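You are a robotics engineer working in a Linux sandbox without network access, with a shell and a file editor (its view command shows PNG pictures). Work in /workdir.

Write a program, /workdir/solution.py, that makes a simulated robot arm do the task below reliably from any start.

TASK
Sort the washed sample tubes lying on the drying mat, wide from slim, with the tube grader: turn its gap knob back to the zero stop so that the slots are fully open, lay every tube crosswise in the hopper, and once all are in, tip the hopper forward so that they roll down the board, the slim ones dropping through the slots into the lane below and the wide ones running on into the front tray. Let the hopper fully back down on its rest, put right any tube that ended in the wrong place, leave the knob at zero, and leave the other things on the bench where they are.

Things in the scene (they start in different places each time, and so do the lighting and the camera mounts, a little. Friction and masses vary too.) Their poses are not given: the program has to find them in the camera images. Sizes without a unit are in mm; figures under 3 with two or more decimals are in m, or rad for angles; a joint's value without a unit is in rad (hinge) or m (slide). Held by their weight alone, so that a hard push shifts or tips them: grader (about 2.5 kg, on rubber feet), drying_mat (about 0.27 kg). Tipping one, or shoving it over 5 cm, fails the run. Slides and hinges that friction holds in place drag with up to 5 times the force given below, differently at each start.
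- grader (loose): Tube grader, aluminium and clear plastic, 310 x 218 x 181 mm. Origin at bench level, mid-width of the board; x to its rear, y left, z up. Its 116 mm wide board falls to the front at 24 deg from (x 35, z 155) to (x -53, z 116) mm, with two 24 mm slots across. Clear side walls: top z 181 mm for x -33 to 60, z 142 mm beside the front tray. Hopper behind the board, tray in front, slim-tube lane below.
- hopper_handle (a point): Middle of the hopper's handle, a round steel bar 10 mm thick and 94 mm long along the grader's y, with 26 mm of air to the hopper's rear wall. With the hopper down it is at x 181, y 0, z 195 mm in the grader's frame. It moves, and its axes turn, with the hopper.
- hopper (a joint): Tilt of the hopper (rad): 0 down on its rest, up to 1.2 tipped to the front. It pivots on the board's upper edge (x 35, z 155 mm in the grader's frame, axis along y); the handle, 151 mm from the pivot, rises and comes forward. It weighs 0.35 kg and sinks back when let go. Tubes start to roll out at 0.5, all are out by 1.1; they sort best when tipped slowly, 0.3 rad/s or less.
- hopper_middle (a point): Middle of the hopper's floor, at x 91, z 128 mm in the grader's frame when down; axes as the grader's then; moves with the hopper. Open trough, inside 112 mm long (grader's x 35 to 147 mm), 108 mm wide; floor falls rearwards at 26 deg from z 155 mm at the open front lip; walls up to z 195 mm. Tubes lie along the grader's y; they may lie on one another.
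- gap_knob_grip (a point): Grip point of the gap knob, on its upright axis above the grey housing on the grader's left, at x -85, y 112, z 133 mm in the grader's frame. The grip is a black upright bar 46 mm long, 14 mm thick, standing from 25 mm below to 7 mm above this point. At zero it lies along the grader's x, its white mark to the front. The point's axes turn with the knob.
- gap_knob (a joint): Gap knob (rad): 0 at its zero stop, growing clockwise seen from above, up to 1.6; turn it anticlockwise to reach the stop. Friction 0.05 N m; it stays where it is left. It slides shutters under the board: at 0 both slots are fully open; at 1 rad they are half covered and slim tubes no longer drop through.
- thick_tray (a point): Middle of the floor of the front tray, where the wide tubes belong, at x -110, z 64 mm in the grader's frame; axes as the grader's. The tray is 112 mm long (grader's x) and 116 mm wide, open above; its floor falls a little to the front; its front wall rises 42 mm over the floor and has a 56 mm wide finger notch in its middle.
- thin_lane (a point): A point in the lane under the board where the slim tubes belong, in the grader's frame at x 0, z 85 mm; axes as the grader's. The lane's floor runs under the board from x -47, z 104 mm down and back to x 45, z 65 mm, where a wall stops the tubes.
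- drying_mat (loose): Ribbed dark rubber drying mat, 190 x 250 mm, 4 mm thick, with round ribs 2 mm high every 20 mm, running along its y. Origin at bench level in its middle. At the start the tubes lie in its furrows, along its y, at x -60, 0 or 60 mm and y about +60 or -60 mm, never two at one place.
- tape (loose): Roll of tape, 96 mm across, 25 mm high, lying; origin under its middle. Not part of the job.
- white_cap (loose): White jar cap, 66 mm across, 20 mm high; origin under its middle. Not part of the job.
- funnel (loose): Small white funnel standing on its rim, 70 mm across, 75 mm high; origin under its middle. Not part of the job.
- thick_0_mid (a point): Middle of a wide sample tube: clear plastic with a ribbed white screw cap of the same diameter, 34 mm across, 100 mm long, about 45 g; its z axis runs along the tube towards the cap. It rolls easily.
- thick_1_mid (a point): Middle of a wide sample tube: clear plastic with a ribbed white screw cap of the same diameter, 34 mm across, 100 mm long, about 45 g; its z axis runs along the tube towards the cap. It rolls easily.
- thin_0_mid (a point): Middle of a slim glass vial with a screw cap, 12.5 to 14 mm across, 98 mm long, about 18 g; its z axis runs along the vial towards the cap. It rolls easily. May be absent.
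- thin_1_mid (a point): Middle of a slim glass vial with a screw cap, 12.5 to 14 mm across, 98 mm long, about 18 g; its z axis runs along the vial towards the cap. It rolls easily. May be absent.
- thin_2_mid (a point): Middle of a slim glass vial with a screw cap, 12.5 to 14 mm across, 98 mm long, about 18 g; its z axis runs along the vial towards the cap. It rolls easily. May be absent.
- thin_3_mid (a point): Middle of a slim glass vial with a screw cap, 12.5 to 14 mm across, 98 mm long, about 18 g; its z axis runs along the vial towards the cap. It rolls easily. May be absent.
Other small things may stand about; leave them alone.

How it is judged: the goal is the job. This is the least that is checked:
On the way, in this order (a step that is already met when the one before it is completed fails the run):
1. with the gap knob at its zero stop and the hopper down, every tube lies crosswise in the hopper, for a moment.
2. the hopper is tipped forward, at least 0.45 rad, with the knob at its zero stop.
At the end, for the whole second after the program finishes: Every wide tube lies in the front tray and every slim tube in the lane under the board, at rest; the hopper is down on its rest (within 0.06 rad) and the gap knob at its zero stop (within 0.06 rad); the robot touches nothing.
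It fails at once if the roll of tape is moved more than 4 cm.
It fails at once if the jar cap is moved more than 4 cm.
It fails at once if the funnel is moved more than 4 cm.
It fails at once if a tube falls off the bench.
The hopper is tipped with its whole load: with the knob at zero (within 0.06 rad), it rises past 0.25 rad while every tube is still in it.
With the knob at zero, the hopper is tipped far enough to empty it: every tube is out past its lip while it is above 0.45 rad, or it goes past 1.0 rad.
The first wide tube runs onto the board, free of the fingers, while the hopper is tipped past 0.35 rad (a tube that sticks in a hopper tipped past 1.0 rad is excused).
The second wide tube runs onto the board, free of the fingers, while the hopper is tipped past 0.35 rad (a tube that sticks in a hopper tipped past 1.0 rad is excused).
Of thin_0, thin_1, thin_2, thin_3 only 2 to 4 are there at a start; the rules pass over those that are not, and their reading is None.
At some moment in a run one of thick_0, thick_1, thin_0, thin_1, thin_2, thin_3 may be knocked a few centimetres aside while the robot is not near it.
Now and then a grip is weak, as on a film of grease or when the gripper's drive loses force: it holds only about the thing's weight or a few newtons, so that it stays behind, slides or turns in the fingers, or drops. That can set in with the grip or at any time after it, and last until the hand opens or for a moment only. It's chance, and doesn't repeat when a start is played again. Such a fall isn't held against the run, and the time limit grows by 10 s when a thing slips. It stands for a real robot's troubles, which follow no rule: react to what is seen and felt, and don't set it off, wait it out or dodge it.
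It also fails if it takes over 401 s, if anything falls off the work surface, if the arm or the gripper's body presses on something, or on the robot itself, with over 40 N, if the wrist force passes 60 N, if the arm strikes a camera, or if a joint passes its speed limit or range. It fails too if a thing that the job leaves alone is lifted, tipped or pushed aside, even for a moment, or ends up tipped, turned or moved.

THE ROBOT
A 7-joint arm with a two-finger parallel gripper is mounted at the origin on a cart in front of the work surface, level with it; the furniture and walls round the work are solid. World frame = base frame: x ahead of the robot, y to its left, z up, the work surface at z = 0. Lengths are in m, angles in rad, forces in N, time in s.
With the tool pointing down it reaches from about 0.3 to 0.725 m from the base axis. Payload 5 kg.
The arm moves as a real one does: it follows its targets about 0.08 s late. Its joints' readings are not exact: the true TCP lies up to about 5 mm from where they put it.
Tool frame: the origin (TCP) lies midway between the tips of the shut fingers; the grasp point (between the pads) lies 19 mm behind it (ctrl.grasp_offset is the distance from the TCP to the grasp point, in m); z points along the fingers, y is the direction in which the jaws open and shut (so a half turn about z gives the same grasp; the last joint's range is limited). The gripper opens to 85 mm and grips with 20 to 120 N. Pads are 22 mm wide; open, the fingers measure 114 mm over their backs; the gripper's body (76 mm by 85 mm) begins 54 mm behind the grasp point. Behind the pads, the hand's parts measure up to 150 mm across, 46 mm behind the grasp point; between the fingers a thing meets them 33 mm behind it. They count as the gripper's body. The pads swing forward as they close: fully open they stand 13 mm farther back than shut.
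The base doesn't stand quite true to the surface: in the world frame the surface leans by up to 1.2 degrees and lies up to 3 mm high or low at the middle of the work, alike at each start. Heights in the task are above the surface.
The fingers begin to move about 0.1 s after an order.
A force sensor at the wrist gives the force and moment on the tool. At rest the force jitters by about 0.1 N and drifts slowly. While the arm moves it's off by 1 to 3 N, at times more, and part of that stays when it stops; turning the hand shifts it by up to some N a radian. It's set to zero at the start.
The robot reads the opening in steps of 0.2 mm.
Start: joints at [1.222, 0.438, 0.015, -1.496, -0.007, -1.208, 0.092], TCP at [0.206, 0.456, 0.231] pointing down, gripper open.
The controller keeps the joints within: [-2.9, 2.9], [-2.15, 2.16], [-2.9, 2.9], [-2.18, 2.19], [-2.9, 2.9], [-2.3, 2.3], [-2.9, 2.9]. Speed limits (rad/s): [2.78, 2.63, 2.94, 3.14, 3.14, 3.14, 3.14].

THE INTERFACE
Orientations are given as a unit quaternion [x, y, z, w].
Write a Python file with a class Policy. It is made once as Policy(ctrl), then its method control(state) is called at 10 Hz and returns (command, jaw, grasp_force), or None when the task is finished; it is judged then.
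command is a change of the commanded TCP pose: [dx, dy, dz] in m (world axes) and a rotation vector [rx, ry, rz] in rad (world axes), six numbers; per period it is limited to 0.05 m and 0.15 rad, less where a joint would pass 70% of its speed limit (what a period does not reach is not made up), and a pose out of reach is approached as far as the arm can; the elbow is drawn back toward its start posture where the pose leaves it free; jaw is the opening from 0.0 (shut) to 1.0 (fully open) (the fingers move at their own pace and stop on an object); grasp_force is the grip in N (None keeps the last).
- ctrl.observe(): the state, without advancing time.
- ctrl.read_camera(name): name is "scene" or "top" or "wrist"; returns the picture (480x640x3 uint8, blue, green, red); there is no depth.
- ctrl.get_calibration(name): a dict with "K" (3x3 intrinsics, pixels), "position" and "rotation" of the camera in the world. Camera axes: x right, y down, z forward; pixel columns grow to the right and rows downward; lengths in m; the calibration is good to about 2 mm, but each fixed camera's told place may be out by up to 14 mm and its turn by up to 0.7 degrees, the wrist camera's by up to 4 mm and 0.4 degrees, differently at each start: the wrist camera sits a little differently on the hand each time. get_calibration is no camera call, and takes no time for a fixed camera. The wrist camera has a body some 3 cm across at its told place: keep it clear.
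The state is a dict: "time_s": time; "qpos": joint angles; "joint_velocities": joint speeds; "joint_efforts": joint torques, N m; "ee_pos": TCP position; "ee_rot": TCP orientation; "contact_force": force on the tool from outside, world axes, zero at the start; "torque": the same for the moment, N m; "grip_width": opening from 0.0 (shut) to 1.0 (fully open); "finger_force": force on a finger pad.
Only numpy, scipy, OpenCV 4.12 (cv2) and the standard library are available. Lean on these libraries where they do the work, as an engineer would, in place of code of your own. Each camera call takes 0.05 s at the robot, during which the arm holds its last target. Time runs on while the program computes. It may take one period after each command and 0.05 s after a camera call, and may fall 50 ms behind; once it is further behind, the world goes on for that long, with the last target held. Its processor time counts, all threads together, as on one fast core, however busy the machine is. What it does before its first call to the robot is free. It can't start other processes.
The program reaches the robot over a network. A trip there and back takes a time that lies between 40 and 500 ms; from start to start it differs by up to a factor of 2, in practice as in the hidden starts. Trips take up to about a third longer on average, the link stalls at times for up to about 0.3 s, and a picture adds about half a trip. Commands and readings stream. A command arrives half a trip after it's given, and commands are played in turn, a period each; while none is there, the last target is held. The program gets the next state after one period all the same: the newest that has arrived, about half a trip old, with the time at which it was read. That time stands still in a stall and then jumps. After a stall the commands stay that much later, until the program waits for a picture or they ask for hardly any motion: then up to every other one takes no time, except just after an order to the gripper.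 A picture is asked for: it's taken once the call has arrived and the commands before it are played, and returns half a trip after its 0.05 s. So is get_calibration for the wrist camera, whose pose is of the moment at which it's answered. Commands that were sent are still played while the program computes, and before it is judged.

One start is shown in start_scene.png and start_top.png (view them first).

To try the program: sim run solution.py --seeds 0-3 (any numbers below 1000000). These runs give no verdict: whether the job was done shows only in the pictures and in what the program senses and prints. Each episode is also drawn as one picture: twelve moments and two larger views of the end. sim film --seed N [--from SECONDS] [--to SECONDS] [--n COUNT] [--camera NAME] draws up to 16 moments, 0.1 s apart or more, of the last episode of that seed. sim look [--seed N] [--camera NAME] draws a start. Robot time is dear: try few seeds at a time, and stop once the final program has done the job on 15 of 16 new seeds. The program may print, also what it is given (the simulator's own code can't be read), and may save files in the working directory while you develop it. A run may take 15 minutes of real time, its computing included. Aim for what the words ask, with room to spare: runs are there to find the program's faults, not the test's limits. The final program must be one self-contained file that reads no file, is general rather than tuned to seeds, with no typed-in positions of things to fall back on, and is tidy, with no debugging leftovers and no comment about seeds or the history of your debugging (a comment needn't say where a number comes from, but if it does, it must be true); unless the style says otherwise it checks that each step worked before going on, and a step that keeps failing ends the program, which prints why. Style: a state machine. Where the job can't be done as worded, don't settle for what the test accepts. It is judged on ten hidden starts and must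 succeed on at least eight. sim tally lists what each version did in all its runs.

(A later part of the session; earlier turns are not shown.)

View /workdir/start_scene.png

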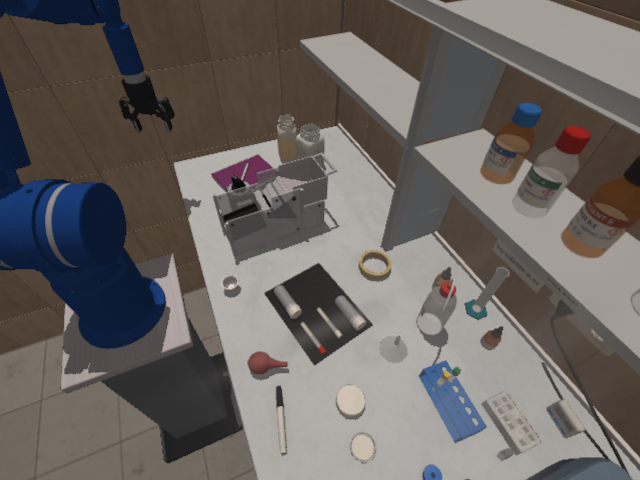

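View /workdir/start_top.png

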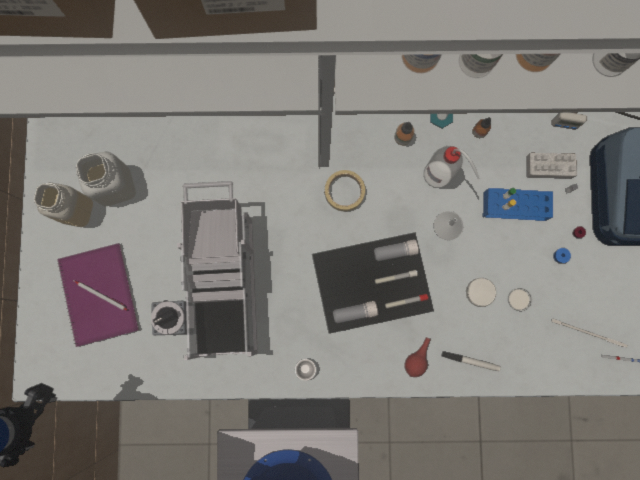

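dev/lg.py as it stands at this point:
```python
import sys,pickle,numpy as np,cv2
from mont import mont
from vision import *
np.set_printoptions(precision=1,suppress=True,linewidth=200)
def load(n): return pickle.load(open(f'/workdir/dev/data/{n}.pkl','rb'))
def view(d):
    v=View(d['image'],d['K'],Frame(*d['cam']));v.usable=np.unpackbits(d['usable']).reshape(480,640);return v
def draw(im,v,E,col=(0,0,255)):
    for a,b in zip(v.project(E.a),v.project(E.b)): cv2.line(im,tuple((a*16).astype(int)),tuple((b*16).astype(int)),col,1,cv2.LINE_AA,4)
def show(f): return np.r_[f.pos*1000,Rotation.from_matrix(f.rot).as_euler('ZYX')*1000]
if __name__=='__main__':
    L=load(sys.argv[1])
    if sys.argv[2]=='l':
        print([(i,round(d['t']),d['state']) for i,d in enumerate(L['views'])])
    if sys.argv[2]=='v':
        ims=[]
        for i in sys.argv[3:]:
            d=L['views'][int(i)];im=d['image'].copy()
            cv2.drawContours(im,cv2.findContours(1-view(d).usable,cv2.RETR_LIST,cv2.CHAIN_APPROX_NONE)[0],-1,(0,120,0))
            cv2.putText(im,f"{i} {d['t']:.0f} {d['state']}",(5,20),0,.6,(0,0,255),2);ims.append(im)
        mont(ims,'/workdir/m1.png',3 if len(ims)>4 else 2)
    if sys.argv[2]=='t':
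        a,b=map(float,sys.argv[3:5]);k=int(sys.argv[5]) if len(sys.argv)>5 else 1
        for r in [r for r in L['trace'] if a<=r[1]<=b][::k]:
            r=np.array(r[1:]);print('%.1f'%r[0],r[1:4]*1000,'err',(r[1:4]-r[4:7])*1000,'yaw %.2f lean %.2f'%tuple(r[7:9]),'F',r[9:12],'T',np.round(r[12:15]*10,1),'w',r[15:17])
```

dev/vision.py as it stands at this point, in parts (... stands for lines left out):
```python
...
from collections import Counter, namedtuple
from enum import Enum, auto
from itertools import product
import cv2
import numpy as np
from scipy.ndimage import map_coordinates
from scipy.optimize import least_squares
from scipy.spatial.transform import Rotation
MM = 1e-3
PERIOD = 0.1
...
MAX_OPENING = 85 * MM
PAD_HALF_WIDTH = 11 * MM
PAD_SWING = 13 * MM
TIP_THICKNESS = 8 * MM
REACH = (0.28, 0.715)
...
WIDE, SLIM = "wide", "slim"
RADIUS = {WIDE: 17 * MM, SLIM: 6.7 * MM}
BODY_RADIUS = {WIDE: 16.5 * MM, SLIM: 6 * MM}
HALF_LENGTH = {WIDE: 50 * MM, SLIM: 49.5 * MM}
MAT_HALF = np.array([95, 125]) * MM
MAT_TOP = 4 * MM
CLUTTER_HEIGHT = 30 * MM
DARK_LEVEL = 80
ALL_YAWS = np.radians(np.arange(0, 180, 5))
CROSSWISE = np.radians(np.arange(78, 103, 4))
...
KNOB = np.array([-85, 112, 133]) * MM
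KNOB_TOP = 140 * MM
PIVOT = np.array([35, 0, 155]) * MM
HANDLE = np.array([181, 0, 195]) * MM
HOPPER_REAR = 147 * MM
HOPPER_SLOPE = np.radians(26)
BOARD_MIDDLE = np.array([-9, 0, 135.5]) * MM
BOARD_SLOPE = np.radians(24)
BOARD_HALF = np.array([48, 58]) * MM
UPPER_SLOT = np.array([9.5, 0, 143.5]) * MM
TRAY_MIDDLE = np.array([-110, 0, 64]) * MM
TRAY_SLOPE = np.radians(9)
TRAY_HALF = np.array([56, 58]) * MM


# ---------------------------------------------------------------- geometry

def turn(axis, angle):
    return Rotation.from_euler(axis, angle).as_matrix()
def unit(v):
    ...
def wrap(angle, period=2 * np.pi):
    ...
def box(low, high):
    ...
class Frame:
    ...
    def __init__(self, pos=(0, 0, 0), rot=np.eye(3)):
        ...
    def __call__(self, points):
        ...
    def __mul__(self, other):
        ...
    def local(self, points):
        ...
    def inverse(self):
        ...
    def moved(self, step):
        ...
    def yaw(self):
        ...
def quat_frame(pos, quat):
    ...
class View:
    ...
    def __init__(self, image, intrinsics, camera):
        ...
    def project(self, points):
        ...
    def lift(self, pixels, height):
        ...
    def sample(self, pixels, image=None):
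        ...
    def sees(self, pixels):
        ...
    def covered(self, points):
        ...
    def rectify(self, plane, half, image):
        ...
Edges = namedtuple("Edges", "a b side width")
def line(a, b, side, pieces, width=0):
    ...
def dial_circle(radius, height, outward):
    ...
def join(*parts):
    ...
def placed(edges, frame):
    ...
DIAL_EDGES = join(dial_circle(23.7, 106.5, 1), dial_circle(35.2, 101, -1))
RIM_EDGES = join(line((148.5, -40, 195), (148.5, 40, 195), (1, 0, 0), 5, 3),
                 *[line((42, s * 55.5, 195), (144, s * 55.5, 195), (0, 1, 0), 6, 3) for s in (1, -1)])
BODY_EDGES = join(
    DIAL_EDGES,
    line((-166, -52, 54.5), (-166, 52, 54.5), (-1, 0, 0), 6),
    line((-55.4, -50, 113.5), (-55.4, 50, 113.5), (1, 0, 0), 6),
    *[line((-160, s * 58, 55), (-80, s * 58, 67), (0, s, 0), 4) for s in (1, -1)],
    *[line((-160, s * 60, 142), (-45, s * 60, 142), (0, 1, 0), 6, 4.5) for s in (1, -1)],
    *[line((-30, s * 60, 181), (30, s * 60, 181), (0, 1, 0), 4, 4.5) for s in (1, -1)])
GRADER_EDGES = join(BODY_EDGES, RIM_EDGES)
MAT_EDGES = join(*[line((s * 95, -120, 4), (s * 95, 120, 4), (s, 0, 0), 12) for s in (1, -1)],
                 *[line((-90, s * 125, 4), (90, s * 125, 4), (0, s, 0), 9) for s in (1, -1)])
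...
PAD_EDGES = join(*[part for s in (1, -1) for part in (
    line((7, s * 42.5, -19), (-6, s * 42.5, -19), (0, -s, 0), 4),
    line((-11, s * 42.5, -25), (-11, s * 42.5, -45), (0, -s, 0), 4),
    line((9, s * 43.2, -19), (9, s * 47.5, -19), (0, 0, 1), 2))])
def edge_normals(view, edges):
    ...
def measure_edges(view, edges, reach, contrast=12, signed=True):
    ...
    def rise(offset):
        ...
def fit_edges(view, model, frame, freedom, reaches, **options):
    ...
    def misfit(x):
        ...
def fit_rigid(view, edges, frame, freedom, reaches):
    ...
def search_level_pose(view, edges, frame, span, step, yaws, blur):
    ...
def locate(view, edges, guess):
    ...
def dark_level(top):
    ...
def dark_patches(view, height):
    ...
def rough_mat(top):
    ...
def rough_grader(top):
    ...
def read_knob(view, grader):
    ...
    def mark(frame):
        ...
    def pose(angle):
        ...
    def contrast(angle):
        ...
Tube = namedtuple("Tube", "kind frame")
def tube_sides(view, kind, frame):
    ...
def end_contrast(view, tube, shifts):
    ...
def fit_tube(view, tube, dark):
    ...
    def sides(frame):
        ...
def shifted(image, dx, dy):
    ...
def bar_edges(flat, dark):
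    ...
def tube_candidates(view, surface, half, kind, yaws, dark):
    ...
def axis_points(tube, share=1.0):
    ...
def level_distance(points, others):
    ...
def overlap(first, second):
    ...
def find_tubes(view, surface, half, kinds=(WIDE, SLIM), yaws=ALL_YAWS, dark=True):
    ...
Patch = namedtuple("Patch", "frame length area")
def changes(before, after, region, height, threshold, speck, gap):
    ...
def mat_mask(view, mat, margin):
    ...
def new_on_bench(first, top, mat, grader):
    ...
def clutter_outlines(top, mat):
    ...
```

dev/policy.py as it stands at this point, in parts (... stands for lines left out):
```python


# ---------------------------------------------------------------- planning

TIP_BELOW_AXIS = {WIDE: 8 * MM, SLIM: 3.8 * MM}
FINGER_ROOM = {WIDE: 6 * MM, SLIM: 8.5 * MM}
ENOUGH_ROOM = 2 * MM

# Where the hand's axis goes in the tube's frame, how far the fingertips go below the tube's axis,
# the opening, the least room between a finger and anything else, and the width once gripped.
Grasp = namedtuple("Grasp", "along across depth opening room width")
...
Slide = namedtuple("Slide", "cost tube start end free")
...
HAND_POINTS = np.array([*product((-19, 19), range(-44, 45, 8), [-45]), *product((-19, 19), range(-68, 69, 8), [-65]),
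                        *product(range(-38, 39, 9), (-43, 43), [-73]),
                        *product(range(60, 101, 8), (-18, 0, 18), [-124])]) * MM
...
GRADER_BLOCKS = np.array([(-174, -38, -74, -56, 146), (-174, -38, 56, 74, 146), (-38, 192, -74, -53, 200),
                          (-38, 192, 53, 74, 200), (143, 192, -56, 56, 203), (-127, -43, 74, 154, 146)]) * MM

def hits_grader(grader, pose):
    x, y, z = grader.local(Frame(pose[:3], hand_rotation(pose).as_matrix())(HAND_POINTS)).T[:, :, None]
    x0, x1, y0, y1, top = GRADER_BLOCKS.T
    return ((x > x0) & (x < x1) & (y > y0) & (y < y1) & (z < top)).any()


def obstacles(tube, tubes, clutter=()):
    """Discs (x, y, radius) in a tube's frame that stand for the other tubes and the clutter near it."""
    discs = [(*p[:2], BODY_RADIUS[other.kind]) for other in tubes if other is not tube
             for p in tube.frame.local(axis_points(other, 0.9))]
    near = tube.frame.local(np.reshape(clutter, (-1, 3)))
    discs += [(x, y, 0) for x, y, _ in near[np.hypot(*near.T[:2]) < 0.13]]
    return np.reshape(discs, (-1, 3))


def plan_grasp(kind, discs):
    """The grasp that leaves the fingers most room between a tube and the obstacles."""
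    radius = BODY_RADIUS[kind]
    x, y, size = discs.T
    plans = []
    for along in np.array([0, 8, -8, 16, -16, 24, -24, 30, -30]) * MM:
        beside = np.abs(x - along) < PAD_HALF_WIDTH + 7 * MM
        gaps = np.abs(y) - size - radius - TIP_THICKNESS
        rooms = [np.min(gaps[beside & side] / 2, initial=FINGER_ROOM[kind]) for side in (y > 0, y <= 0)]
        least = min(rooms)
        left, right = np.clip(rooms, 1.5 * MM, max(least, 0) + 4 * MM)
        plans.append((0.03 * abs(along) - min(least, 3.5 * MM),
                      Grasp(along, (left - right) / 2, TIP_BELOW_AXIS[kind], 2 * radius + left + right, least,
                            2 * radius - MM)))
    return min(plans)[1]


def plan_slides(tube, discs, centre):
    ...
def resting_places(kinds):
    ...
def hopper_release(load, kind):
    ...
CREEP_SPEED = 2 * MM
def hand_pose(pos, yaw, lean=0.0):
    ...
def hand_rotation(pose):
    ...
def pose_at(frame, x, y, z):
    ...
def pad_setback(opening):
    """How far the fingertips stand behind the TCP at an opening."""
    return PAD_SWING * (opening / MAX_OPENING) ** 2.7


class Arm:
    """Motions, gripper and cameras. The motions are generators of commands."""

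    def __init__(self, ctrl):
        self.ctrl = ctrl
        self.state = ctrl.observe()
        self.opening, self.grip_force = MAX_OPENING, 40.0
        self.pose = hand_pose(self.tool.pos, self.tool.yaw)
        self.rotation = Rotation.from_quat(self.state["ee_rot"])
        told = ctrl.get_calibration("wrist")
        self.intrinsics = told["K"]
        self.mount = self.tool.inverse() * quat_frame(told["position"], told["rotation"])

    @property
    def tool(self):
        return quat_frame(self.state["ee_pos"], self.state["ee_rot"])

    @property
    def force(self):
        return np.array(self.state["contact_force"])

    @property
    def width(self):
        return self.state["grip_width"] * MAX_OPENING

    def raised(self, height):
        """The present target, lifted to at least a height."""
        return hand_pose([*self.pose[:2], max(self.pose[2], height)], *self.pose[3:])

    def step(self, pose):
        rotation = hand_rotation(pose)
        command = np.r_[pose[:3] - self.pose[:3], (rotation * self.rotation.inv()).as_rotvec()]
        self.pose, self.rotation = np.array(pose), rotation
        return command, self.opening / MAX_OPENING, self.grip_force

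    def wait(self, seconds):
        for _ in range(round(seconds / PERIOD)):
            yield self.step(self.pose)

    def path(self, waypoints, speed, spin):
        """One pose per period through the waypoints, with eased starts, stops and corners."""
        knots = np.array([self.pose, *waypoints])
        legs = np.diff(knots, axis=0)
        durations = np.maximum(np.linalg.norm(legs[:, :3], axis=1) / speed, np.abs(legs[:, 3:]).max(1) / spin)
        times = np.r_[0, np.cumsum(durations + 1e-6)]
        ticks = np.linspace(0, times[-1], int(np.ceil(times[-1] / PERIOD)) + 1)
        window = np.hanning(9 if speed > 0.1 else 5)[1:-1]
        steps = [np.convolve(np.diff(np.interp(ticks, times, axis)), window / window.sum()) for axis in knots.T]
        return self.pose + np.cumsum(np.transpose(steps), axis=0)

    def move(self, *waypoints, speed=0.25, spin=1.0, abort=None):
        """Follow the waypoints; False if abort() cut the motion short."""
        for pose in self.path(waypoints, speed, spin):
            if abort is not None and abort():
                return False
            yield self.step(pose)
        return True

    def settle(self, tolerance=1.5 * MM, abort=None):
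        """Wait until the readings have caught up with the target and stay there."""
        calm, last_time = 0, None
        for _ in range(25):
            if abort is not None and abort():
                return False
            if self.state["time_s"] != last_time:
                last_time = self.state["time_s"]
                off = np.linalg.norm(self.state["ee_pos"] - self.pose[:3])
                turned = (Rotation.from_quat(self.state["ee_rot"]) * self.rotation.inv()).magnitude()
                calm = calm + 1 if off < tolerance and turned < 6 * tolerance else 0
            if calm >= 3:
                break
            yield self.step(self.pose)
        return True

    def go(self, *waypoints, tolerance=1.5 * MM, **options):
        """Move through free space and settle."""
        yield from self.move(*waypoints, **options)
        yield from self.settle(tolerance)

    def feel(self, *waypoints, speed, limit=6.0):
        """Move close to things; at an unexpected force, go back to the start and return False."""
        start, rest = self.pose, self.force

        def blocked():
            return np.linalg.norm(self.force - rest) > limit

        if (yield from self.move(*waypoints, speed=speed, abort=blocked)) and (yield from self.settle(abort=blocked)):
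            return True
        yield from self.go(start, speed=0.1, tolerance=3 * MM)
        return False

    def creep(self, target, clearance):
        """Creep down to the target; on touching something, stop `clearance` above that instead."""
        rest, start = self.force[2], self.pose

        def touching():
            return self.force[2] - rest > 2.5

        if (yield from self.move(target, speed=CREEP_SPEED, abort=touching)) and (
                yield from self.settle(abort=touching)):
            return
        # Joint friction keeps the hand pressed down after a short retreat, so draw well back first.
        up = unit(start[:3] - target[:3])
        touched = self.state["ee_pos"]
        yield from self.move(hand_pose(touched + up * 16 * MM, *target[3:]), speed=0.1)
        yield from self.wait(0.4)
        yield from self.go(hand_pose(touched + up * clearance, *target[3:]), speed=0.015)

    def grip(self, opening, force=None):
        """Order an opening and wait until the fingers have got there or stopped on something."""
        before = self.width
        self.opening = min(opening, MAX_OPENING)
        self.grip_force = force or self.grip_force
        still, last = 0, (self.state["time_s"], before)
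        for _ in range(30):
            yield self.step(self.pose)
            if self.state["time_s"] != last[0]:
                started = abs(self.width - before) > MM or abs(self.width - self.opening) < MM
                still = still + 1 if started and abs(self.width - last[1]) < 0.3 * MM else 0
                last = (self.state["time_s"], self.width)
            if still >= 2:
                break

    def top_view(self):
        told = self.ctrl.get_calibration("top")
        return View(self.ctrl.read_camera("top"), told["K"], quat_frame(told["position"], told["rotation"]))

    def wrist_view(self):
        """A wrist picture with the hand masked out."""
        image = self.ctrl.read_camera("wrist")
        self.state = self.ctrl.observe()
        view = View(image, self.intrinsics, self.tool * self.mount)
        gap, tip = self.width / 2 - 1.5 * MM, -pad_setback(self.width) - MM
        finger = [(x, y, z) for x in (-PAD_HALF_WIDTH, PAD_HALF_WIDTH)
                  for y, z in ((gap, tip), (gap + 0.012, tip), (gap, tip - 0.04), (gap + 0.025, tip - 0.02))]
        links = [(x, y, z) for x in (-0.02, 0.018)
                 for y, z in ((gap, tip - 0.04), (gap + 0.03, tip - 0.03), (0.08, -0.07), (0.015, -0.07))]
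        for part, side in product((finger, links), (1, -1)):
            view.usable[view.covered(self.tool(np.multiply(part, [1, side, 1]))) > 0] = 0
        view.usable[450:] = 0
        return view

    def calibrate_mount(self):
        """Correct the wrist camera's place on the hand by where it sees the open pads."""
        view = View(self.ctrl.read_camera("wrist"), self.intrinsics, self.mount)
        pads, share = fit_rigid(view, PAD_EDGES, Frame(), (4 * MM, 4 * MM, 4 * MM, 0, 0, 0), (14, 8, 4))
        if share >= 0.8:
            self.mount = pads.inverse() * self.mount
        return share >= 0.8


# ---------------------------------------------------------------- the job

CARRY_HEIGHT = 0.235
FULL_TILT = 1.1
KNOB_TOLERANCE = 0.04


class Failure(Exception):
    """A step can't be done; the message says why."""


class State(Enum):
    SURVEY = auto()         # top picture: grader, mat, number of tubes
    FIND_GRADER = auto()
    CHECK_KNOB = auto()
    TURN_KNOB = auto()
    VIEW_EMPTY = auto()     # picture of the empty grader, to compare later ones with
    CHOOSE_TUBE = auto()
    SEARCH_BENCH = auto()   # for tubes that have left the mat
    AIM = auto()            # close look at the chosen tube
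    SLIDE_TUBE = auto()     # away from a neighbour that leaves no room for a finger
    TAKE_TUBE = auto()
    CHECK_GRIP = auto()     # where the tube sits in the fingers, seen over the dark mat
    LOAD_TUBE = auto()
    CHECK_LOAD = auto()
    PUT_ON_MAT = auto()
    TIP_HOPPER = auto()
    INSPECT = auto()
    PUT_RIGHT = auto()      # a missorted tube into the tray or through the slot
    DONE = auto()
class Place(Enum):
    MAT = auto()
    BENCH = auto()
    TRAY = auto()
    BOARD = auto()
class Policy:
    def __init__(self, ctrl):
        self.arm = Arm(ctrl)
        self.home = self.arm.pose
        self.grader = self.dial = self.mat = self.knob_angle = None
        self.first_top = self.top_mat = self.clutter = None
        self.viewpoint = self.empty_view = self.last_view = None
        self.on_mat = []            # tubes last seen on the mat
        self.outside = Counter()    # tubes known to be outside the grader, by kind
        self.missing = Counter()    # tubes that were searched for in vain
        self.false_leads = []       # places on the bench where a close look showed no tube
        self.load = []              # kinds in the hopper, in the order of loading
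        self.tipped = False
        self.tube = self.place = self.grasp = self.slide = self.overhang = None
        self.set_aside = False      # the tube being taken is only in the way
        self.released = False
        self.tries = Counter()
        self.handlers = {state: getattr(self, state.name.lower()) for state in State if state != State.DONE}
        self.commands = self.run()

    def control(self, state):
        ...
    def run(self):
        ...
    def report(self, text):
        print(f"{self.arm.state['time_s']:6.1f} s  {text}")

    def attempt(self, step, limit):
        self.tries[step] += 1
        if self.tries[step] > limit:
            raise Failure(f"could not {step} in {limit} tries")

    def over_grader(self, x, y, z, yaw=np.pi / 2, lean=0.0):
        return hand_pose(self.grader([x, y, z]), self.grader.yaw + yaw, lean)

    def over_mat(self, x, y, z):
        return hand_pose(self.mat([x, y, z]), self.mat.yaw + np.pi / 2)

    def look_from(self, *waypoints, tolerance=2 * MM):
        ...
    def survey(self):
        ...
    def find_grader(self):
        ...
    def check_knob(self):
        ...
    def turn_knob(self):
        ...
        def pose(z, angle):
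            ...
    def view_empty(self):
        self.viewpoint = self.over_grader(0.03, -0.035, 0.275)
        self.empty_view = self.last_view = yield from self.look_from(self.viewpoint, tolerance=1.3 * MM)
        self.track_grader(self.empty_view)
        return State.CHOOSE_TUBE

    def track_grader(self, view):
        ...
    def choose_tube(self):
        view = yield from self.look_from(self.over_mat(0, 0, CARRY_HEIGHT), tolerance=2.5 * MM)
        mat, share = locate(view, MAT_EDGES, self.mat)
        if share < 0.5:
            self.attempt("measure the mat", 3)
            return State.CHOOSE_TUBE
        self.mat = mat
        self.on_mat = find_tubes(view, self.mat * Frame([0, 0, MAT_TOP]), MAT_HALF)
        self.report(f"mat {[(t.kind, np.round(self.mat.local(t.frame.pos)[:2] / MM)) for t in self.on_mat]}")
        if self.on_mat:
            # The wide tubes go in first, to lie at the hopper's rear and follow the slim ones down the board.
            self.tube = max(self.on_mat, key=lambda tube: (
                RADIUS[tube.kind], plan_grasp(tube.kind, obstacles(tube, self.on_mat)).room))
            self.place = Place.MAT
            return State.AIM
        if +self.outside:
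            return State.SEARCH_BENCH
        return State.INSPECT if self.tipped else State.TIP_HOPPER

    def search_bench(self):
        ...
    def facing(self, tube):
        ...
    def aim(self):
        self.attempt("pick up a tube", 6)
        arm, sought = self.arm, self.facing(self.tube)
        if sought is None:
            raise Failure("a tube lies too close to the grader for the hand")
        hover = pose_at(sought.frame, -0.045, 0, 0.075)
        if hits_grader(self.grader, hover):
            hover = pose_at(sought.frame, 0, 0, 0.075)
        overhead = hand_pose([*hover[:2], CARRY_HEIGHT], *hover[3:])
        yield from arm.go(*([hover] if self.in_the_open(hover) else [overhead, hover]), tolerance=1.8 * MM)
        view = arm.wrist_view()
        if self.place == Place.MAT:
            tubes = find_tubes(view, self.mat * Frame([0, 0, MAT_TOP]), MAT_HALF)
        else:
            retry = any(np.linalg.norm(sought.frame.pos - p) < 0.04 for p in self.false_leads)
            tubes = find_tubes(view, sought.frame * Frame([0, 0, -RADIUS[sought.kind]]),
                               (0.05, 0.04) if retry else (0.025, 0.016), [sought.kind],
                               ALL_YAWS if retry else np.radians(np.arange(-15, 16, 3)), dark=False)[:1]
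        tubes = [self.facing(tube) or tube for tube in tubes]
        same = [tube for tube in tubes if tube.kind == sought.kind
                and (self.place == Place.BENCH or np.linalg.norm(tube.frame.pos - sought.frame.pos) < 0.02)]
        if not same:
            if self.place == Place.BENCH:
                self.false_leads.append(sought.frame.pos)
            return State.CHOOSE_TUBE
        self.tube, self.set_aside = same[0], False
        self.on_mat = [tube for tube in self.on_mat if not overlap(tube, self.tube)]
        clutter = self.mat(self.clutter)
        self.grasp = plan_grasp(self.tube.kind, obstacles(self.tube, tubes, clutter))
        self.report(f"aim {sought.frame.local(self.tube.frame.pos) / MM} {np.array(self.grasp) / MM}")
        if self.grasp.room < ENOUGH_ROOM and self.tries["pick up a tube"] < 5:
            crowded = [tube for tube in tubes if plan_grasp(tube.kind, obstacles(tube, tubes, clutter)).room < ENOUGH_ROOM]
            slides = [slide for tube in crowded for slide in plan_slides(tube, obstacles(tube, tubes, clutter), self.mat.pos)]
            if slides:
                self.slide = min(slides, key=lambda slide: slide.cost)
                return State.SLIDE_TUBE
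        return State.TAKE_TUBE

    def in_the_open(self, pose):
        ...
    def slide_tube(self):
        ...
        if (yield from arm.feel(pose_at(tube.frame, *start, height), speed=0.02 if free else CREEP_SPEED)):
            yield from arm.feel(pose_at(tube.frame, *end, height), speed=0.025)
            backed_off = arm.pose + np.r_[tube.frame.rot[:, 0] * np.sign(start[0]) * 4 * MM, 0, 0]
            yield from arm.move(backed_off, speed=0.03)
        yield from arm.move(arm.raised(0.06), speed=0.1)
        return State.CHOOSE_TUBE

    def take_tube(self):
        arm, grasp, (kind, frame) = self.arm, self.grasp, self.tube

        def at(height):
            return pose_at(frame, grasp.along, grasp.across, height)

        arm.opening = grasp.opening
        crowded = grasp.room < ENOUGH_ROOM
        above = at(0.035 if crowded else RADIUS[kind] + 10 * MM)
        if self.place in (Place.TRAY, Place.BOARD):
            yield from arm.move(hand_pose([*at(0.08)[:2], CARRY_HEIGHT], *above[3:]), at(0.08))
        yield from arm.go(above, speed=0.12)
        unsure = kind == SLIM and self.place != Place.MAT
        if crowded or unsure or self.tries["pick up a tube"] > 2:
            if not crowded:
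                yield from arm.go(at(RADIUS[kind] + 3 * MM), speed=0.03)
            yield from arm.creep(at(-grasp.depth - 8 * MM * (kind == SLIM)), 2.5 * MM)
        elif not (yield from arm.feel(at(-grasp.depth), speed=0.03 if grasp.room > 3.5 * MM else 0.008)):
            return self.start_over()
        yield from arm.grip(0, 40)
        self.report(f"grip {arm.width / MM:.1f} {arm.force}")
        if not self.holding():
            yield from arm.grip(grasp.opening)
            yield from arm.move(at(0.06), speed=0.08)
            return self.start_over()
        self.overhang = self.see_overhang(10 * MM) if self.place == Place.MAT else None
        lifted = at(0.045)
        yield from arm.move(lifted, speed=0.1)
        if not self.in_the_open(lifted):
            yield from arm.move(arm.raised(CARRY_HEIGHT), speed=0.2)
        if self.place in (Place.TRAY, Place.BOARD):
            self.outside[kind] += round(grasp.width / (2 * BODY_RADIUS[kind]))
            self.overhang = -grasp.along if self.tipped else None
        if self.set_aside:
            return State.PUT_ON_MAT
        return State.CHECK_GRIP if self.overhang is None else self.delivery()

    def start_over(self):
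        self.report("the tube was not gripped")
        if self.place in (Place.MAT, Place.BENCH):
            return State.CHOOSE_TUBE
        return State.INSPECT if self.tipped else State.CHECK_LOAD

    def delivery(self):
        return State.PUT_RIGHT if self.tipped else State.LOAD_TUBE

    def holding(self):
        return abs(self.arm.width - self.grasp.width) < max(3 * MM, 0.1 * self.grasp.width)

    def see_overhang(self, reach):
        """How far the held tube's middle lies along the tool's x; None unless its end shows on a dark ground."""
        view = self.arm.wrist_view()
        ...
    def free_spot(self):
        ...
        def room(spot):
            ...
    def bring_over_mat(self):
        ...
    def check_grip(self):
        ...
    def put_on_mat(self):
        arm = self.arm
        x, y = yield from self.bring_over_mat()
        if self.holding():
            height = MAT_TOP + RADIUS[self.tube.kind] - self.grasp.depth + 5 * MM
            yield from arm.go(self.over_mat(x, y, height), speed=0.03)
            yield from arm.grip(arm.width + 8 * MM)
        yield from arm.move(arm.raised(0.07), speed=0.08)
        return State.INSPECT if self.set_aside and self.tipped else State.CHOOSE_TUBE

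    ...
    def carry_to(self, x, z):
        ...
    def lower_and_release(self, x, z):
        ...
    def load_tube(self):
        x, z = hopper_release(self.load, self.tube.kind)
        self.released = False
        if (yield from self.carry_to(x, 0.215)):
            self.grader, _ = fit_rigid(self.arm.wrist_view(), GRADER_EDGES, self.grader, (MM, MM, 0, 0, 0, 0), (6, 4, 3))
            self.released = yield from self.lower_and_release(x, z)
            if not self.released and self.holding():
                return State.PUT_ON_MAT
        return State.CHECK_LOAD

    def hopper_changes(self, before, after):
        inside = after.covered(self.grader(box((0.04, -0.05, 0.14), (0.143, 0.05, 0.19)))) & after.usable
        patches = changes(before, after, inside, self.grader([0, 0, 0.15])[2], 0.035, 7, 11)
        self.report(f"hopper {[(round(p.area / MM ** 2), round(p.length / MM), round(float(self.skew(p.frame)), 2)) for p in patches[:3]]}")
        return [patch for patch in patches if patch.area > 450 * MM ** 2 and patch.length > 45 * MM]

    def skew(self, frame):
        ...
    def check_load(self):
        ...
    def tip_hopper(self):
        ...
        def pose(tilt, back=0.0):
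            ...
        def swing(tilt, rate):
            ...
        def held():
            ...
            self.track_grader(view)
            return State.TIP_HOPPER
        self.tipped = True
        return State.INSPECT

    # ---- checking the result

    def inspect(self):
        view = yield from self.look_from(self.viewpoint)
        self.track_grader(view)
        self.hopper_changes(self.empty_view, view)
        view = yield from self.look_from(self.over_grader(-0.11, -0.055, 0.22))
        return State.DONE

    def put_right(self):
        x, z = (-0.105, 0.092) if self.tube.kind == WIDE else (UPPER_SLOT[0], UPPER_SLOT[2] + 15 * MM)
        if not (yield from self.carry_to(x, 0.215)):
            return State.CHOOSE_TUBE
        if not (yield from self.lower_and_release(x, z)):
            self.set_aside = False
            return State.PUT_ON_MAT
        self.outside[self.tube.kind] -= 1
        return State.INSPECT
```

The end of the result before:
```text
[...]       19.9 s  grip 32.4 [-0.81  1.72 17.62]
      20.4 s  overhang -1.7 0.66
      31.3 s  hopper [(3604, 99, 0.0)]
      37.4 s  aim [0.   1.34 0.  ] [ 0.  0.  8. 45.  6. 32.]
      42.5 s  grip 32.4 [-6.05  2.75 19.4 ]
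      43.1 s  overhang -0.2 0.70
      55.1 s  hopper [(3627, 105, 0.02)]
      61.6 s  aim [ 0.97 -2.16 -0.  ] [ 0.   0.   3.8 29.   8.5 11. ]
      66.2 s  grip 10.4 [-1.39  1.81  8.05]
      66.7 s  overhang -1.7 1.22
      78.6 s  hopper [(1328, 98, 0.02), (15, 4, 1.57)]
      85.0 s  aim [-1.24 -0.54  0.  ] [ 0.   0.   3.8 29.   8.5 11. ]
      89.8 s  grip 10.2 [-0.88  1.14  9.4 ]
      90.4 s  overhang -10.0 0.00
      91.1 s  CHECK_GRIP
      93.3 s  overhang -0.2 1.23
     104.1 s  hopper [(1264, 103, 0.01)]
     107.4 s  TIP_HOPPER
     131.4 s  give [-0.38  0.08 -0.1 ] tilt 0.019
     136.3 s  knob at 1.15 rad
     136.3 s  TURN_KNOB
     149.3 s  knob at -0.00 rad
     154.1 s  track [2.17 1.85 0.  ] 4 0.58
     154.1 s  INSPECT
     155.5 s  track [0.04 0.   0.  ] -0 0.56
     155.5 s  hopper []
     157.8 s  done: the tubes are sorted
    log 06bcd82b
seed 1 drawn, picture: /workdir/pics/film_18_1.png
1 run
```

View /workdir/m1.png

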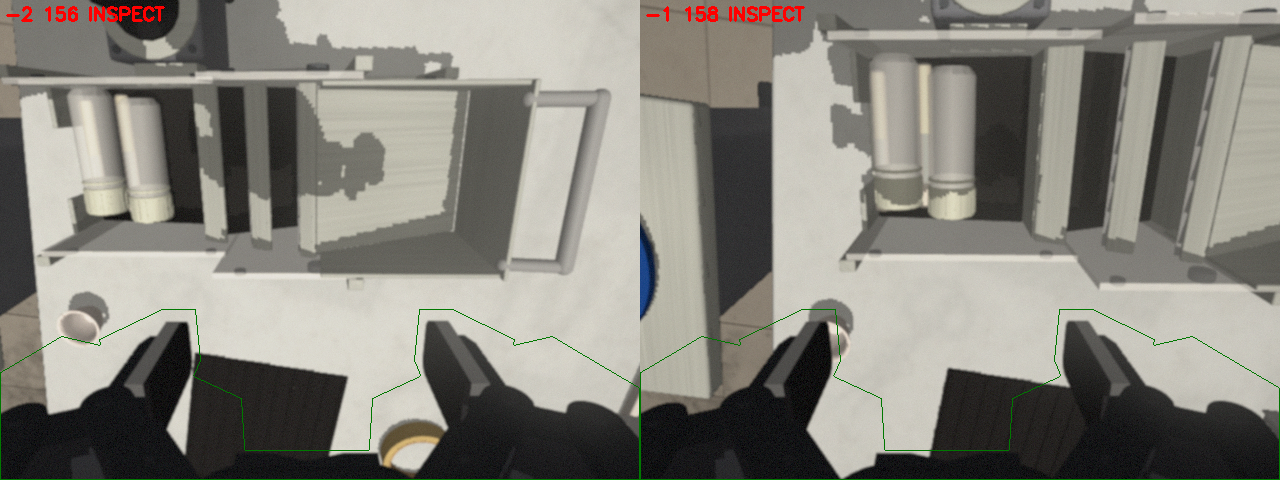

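```bash
cd /workdir/dev; cat > t8.py <<'E'
from lg import *
ims=[];flat=[]
for n in ('a8','nk1'):
    V=load(n)['views'];g=Frame(*V[-1]['grader']);S=g*Frame(TRAY_MIDDLE,turn('y',-TRAY_SLOPE))
    for d in V[-2:]:
        v=view(d);im=v.image.copy()
        for dark in (True,False):
            c=sorted(tube_candidates(v,S,TRAY_HALF+[.012,0],WIDE,np.radians([86,90,94]),dark),key=lambda c:-c[0]);print(n,dark,[(round(float(s),2),S.local(u.frame.pos)[:2]*1000) for s,u in c[:7]])
        P=S*Frame([0,0,.017]);f=v.rectify(P,(.08,.07),v.image);flat.append(cv2.resize(f[::-1],None,fx=3,fy=3,interpolation=cv2.INTER_CUBIC))
        pr=v.rectify(P,(.08,.035),v.gray).mean(0);o=np.full((260,483,3),255,'u1');cv2.polylines(o,[np.c_[np.arange(161)*3+1,255-pr].astype('i4')],False,(0,0,0))
        for x in (-56,-22,12): cv2.line(o,((x+80)*3+1,0),((x+80)*3+1,260),(0,0,255))
        ims.append(o)
mont(flat+ims,'../m1.png',4)
E
python3 t8.py
```

View /workdir/m1.png

```text
a8 True [(0.6, array([-6.,  4.])), (0.53, array([-6. ,  0.4])), (0.45, array([-5.1,  1.6]))]
a8 False [(1.0, array([-6.,  2.])), (1.0, array([-3.9,  2.3])), (1.0, array([33.,  1.])), (0.97, array([35.1, -0.4])), (0.96, array([-8.2,  2.4])), (0.94, array([34.8,  3.4])), (0.86, array([-40.,   1.]))]
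a8 True [(0.88, array([-1.,  4.])), (0.69, array([-0.8,  3.1])), (0.65, array([0.7, 4.1]))]
a8 False [(0.97, array([-5.,  4.])), (0.97, array([-2.9,  1.2])), (0.95, array([-7.1,  0.5])), (0.94, array([-35.1,   0.4])), (0.94, array([-37.,   0.])), (0.88, array([-33.2,   1.7])), (0.62, array([35. ,  1.4]))]
nk1 True [(0.64, array([3.9, 2.3])), (0.57, array([ 2.9, -1.2])), (0.56, array([3., 2.]))]
nk1 False [(1.0, array([ 2., -1.])), (1.0, array([36.,  3.])), (0.99, array([ 1.1, -1.9])), (0.99, array([ 2.9, -1.2])), (0.97, array([34.9,  2.4])), (0.97, array([35.2,  1.5])), (0.93, array([-43.,   5.]))]
nk1 True [(0.4, array([-0.,  2.]))]
nk1 False [(1.0, array([38.,  1.])), (0.97, array([3., 1.])), (0.94, array([37. ,  1.6])), (0.93, array([ 4.9, -1.3])), (0.91, array([ 0.1, -2. ])), (0.9, array([-35.,  11.])), (0.89, array([37.2,  1.4]))]
```

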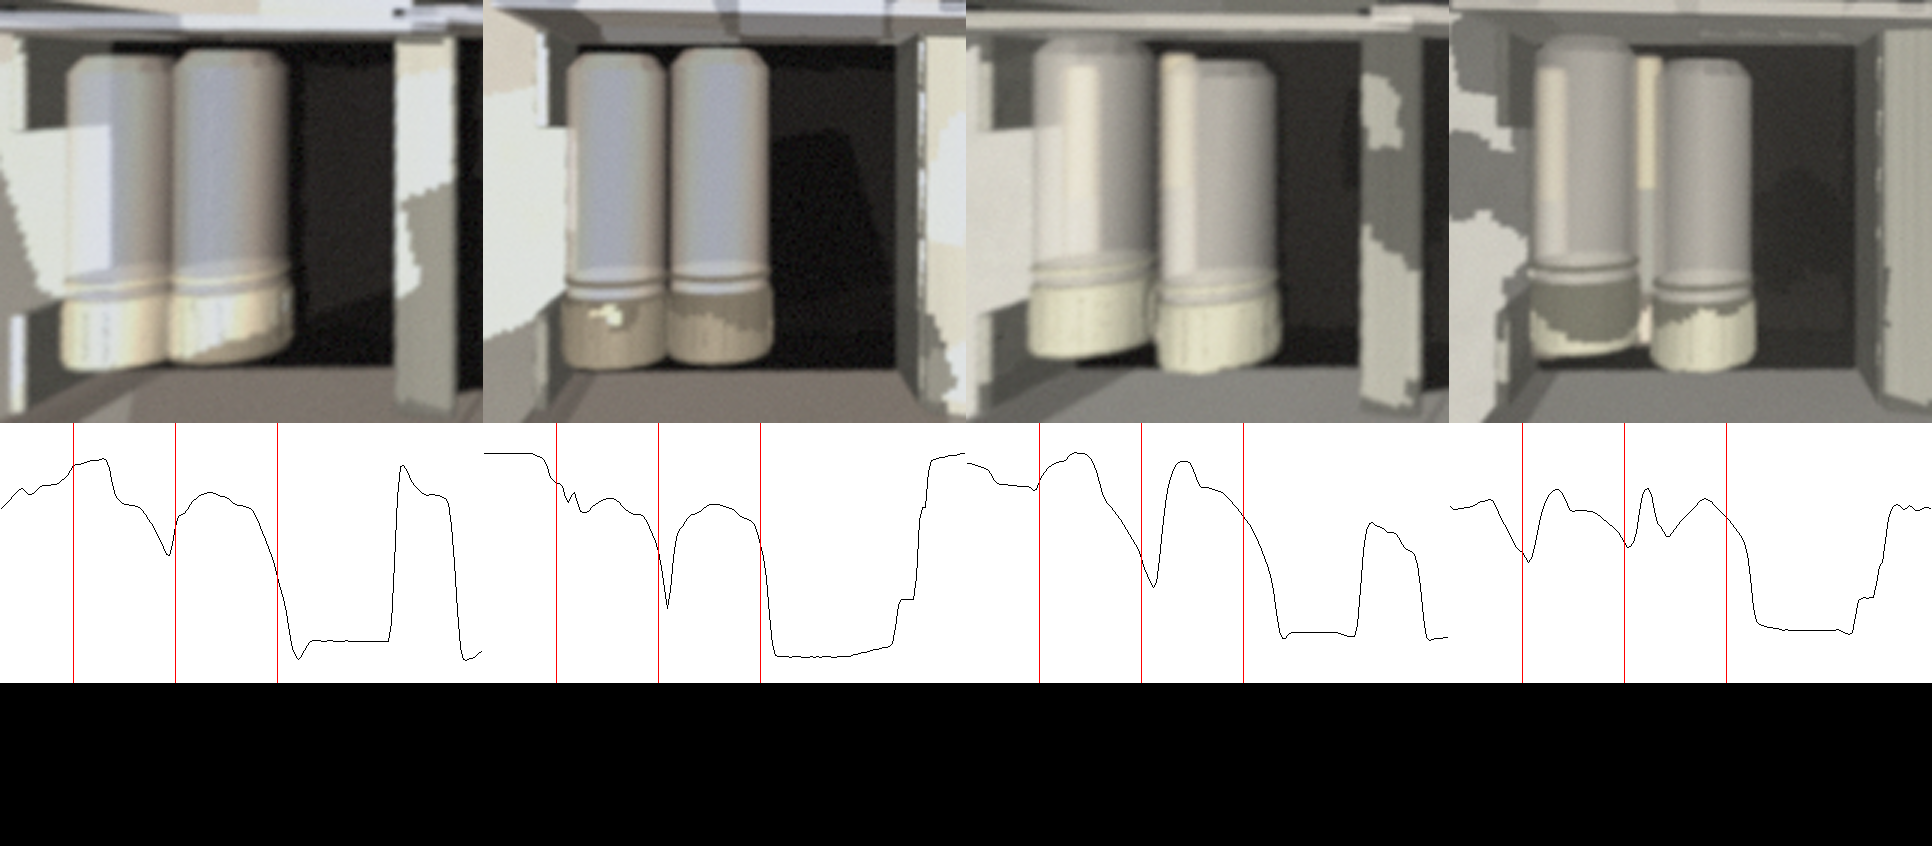

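```bash
cd /workdir/dev; python3 - <<'E'
s=open('vision.py').read()
s+='''

def tray_fill(view, tray, height):
    """How far back from the front wall the tray is filled, judged at a height over its dark floor."""
    half = (0.06, 0.02)
    bright = view.rectify(tray * Frame([-0.025, 0, height]), half, view.gray).mean(0) > DARK_LEVEL
    return np.flatnonzero(np.r_[True, bright]).max() * MM - half[0] - 0.025 - TRAY_FRONT


def vial_sign(view, tray):
    """The strongest step in yellowness across the tray's middle.

    A vial is cream for half its length, and that shows even through a wide tube lying on it.
    """
    flat = view.rectify(tray * Frame([0, 0, RADIUS[SLIM]]), (0.053, 0.018), view.image).astype(np.float32)
    blue, green, red = cv2.split(cv2.blur(flat, (5, 5)) + 20)
    yellow = np.log((red + green) / (2 * blue))
    bright = np.minimum(green[6:], green[:-6]) > DARK_LEVEL + 40
    return (np.abs(yellow[6:] - yellow[:-6]) * bright).max()
'''
s=s.replace("TRAY_HALF = np.array([56, 58]) * MM","TRAY_FRONT = -53 * MM").replace("BOARD_HALF = np.array([48, 58]) * MM\n","")
open('vision.py','w').write(s)

s=open('policy.py').read()
def rep(a,b):
    global s
    assert a in s,a
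    s=s.replace(a,b)
rep("    PUT_RIGHT = auto()","    CLEAR_TRAY = auto()     # take out what lies in the tray\n    PUT_RIGHT = auto()")
rep("        self.set_aside = False      # the tube being taken is only in the way\n","        self.clearing = False       # the tray is being emptied\n")
rep("self.tube, self.set_aside = same[0], False","self.tube = same[0]")
rep('''        if self.on_mat:
''','''        self.outside |= Counter(tube.kind for tube in self.on_mat)
        if self.clearing:
            return State.CLEAR_TRAY
        if self.on_mat:
''')
a=s.index("    def take_tube");b=s.index("    def delivery")
s=s[:a]+'''    def take_tube(self):
        arm, grasp, (kind, frame) = self.arm, self.grasp, self.tube
        in_grader, crowded = self.place in (Place.TRAY, Place.BOARD), grasp.room < ENOUGH_ROOM

        def at(height):
            """The hand with its fingertips, once they grip, at a height over the tube's axis."""
            return pose_at(frame, grasp.along, grasp.across, height - pad_setback(grasp.width))

        arm.opening = grasp.opening
        if in_grader:
            yield from arm.move(hand_pose([*at(0.07)[:2], CARRY_HEIGHT], *at(0.07)[3:]), at(0.07), speed=0.15)
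        yield from arm.go(at(0.035 if crowded else RADIUS[kind] + 10 * MM), speed=0.12)
        if crowded or in_grader or (kind == SLIM and self.place == Place.BENCH) or self.tries["pick up a tube"] > 2:
            if not crowded:
                yield from arm.go(at(RADIUS[kind] + 3 * MM), speed=0.03)
            swing = pad_setback(grasp.opening) - pad_setback(grasp.width)
            yield from arm.creep(at(-grasp.depth - 8 * MM * (kind == SLIM)), 2.2 * MM + swing)
        elif not (yield from arm.feel(at(-grasp.depth), speed=0.03 if grasp.room > 3.5 * MM else 0.008)):
            return self.start_over()
        yield from arm.grip(0, 40)
        self.report(f"grip {arm.width / MM:.1f} {arm.force}")
        if in_grader:
            kind = WIDE if arm.width > 28 * MM else SLIM
            self.grasp = grasp = grasp._replace(width=max(arm.width, gripped_width(SLIM)))
        if not self.holding():
            yield from arm.grip(grasp.opening)
            yield from arm.move(at(0.06), speed=0.08)
            return self.start_over()
        if in_grader:
            over_floor = frame.local(arm.tool.pos)[2] + RADIUS[self.tube.kind]
            self.tube, self.grasp = Tube(kind, frame), grasp._replace(depth=RADIUS[kind] - over_floor)
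            self.outside[kind] = self.outside[kind] + 1 if self.tipped else max(self.outside[kind], 1)
        self.overhang = self.see_overhang(10 * MM) if self.place == Place.MAT else None
        yield from arm.move(at(0.045), speed=0.1)
        if not self.in_the_open(arm.pose):
            yield from arm.move(arm.raised(CARRY_HEIGHT), speed=0.2)
        if in_grader and abs(grasp.width - gripped_width(kind)) > 3 * MM:
            return State.PUT_ON_MAT
        if in_grader and self.tipped and self.skew(frame) < 0.05:
            self.overhang = 0.0     # it stays between the same two walls
        return State.CHECK_GRIP if self.overhang is None else self.delivery()

    def start_over(self):
        self.report("the tube was not gripped")
        return {Place.TRAY: State.CLEAR_TRAY, Place.BOARD: State.INSPECT}.get(self.place, State.CHOOSE_TUBE)

'''+s[b:]
rep("                            2 * radius - MM)))","                            gripped_width(kind))))")
rep("def obstacles(",'''def gripped_width(kind):
    return 2 * BODY_RADIUS[kind] - MM


def obstacles(''')
rep("TIP_BELOW_AXIS = {WIDE: 8 * MM,","TIP_BELOW_AXIS = {WIDE: 7 * MM,")
rep("        return State.INSPECT if self.set_aside and self.tipped else State.CHOOSE_TUBE","        return State.CHOOSE_TUBE")
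rep('''            height = MAT_TOP + RADIUS''','''            height = MAT_TOP + RADIUS''')
rep('''        self.released = False
        return State.CHOOSE_TUBE
''','''        fill = tray_fill(view, self.tray, 0)
        if fill > 10 * MM:
            self.report("a tube has run into the tray too early")
            escaped = WIDE if fill > 22 * MM else SLIM
            if (arrived or self.released) and escaped in self.load:
                self.load.remove(escaped)
            return State.CLEAR_TRAY
        return State.CHOOSE_TUBE
''')
rep("    def over_grader(self",'''    @property
    def tray(self):
        return self.grader * Frame(TRAY_MIDDLE, turn("y", -TRAY_SLOPE))

    def over_grader(self''')
a=s.index("    def inspect")
s=s[:a]+'''    def inspect(self):
        self.attempt("get every tube into its place", 6)
        view = yield from self.look_from(self.viewpoint, tolerance=1.3 * MM)
        self.track_grader(view)
        if any(patch.area > 800 * MM ** 2 for patch in self.hopper_changes(self.empty_view, view)) and (
                not self.tries["empty the hopper"]):
            self.attempt("empty the hopper", 1)
            self.report("the hopper does not look empty and down")
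            return State.TIP_HOPPER
        above_tray = yield from self.look_from(self.over_grader(*TRAY_VIEWPOINT))
        fill, sign = tray_fill(above_tray, self.tray, RADIUS[WIDE]), vial_sign(above_tray, self.tray)
        self.report(f"tray {fill / MM:.1f} {sign:.3f}")
        wide = 2 - self.missing[WIDE]
        excess = fill - wide * 2 * RADIUS[WIDE]
        if self.aim_at_board(view, wide_missing=excess < -8 * MM):
            return State.TAKE_TUBE
        if abs(excess) > 4 * MM or sign > 0.04:
            self.report("the tray does not hold just the wide tubes")
            self.attempt("get just the wide tubes into the tray", 1)
            return State.CLEAR_TRAY
        if +self.missing:
            raise Failure(f"the rest are sorted, but these tubes were never found: {dict(self.missing)}")
        return State.DONE

    def aim_at_board(self, view, wide_missing):
        """Choose a tube that has stayed on the board, if there is one. Vials seen through the slots lie crosswise."""
        board = self.grader * Frame(BOARD_MIDDLE, turn("y", -BOARD_SLOPE))
        region = view.covered(board(box((-0.05, -0.052, 0), (0.045, 0.052, 0.02))))
        for patch in changes(self.empty_view, view, region, board.pos[2] + 0.01, 0.1, 7, 7):
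            askew = self.skew(patch.frame) > 0.35
            kind = WIDE if wide_missing and patch.area > 2000 * MM ** 2 else SLIM
            if patch.length > 75 * MM and (askew or kind == WIDE):
                x, y, _ = board.local(patch.frame.pos)
                heading = patch.frame.yaw - self.grader.yaw if askew else np.pi / 2
                tube = self.facing(Tube(kind, board * Frame([x, y * askew, RADIUS[kind]], turn("z", heading))))
                if tube is None:
                    raise Failure("a tube is stuck on the board where the hand has no room")
                self.report(f"a {kind} tube is stuck on the board")
                self.tube, self.place = tube, Place.BOARD
                self.grasp = Grasp(0, 0, 10 * MM, gripped_width(kind) + 26 * MM, ENOUGH_ROOM, gripped_width(kind))
                return True
        return False

    def clear_tray(self):
        """Tubes in the tray touch one another, so they are taken together, one finger in the front notch."""
        view = yield from self.look_from(self.over_grader(*TRAY_VIEWPOINT))
        fill = tray_fill(view, self.tray, RADIUS[WIDE])
        self.report(f"tray {fill / MM:.1f}")
        self.clearing = fill > 6 * MM
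        if not self.clearing:
            return State.CHOOSE_TUBE
        self.attempt("empty the tray", 5)
        again = self.tries["empty the tray"] % 2 == 0
        kind = WIDE if fill > (52 if again else 29) * MM else SLIM
        span = min(fill, MAX_OPENING - 8 * MM)
        x = TRAY_FRONT + (span / 2 if again else fill - span / 2)
        self.tube, self.place = Tube(kind, self.tray * Frame([x, 0, RADIUS[kind]], turn("z", np.pi / 2))), Place.TRAY
        # Wide tubes are gripped high, over any vials beside them.
        self.grasp = Grasp(0, 0, 3.5 * MM, min(span + 12 * MM, MAX_OPENING), ENOUGH_ROOM, max(span - 8 * MM, 0))
        return State.TAKE_TUBE

    def put_right(self):
        x, z = (-0.105, 0.092) if self.tube.kind == WIDE else (UPPER_SLOT[0], UPPER_SLOT[2] + 15 * MM)
        if (yield from self.carry_to(x, 0.215)):
            if (yield from self.lower_and_release(x, z)):
                self.outside[self.tube.kind] -= 1
            else:
                return State.PUT_ON_MAT
        if self.clearing and self.tube.kind == SLIM:
            return State.CLEAR_TRAY
        self.clearing = False
        return State.CHOOSE_TUBE if +self.outside else State.INSPECT
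'''
rep('''        if in_grader and abs(grasp.width - gripped_width(kind)) > 3 * MM:
            return State.PUT_ON_MAT
''','''        several = abs(grasp.width - gripped_width(kind)) > 3 * MM
        if several or (self.place == Place.TRAY and kind == WIDE and self.tipped):
            return State.PUT_ON_MAT
''')
rep('''        if self.clearing and self.tube.kind == SLIM:
            return State.CLEAR_TRAY
        self.clearing = False
''','''        if self.clearing:
            return State.CLEAR_TRAY
''')
rep("FULL_TILT = 1.1\n","TRAY_VIEWPOINT = (-0.11, -0.055, 0.22)\nFULL_TILT = 1.1\n")
rep("        self.report(f\"hopper {","        self.report(f\"tray fill {tray_fill(after, self.tray, 0) / MM:.0f} hopper {")
open('policy.py','w').write(s)
E
cat > t8.py <<'E'
from lg import *
for n in ('a8','nk1'):
    V=load(n)['views'];g=Frame(*V[-1]['grader']);S=g*Frame(TRAY_MIDDLE,turn('y',-TRAY_SLOPE))
    v=view(V[-1]);print(tray_fill(v,S,.017),vial_sign(v,S),tray_fill(view(V[-2]),S,0))
for n in ('a8','nk1','a2','a4'):
    V=[d for d in load(n)['views'] if d['state']=='CHECK_LOAD'];print([round(1000*tray_fill(view(d),Frame(*d['grader'])*Frame(TRAY_MIDDLE,turn('y',-TRAY_SLOPE)),0)) for d in V])
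E
python3 t8.py
```

```text
0.068 0.008888988 0.056999999999999995
0.074 0.07141112 0.066
[-1, -1, -2, -2, -1, -1]
[-2, -2, -2, -2]
[-1, -1, -1, -1, -2]
[-2, -2, -1, -1, -1]
```

```bash
cd /workdir/dev; python3 - <<'E'
s=open('policy.py').read()
s=s.replace('''        wide = 2 - self.missing[WIDE]
        excess = fill - wide * 2 * RADIUS[WIDE]
''','''        if fill > 3.5 * RADIUS[WIDE]:
            del self.missing[WIDE]
        excess = fill - (2 - self.missing[WIDE]) * 2 * RADIUS[WIDE]
''')
open('policy.py','w').write(s)
E
cat vision.py policy.py tail.py > run.py;cat run.py noknob.py > run2.py; cd ..; sim run dev/run2.py --seeds 1 | tail -n +24
```

```text
      89.0 s  grip 10.2 [-1.18  1.29  9.56]
      89.6 s  overhang -10.0 0.00
      90.3 s  CHECK_GRIP
      92.5 s  overhang 0.0 1.23
     103.5 s  tray fill -2 hopper [(1240, 102, 0.0)]
     106.7 s  mat []
     106.7 s  TIP_HOPPER
     130.8 s  give [-0.42  0.38 -0.12] tilt 0.019
     135.8 s  knob at 1.15 rad
     135.8 s  TURN_KNOB
     148.9 s  knob at -0.01 rad
     153.4 s  track [ 2.19  1.94 -0.  ] 4 0.60
     153.4 s  INSPECT
     154.9 s  track [ 0.03 -0.04 -0.  ] 1 0.58
     154.9 s  tray fill 80 hopper []
     157.2 s  tray 87.0 0.075
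     157.2 s  the tray does not hold just the wide tubes
     157.2 s  CLEAR_TRAY
     158.7 s  tray 87.0
     176.2 s  grip 65.8 [ 3.95  0.42 10.84]
     178.1 s  PUT_ON_MAT
     185.3 s  mat []
     185.3 s  CLEAR_TRAY
     189.3 s  tray 86.0
seed 1 drawn, picture: /workdir/pics/film_19_1.png
1 run
```

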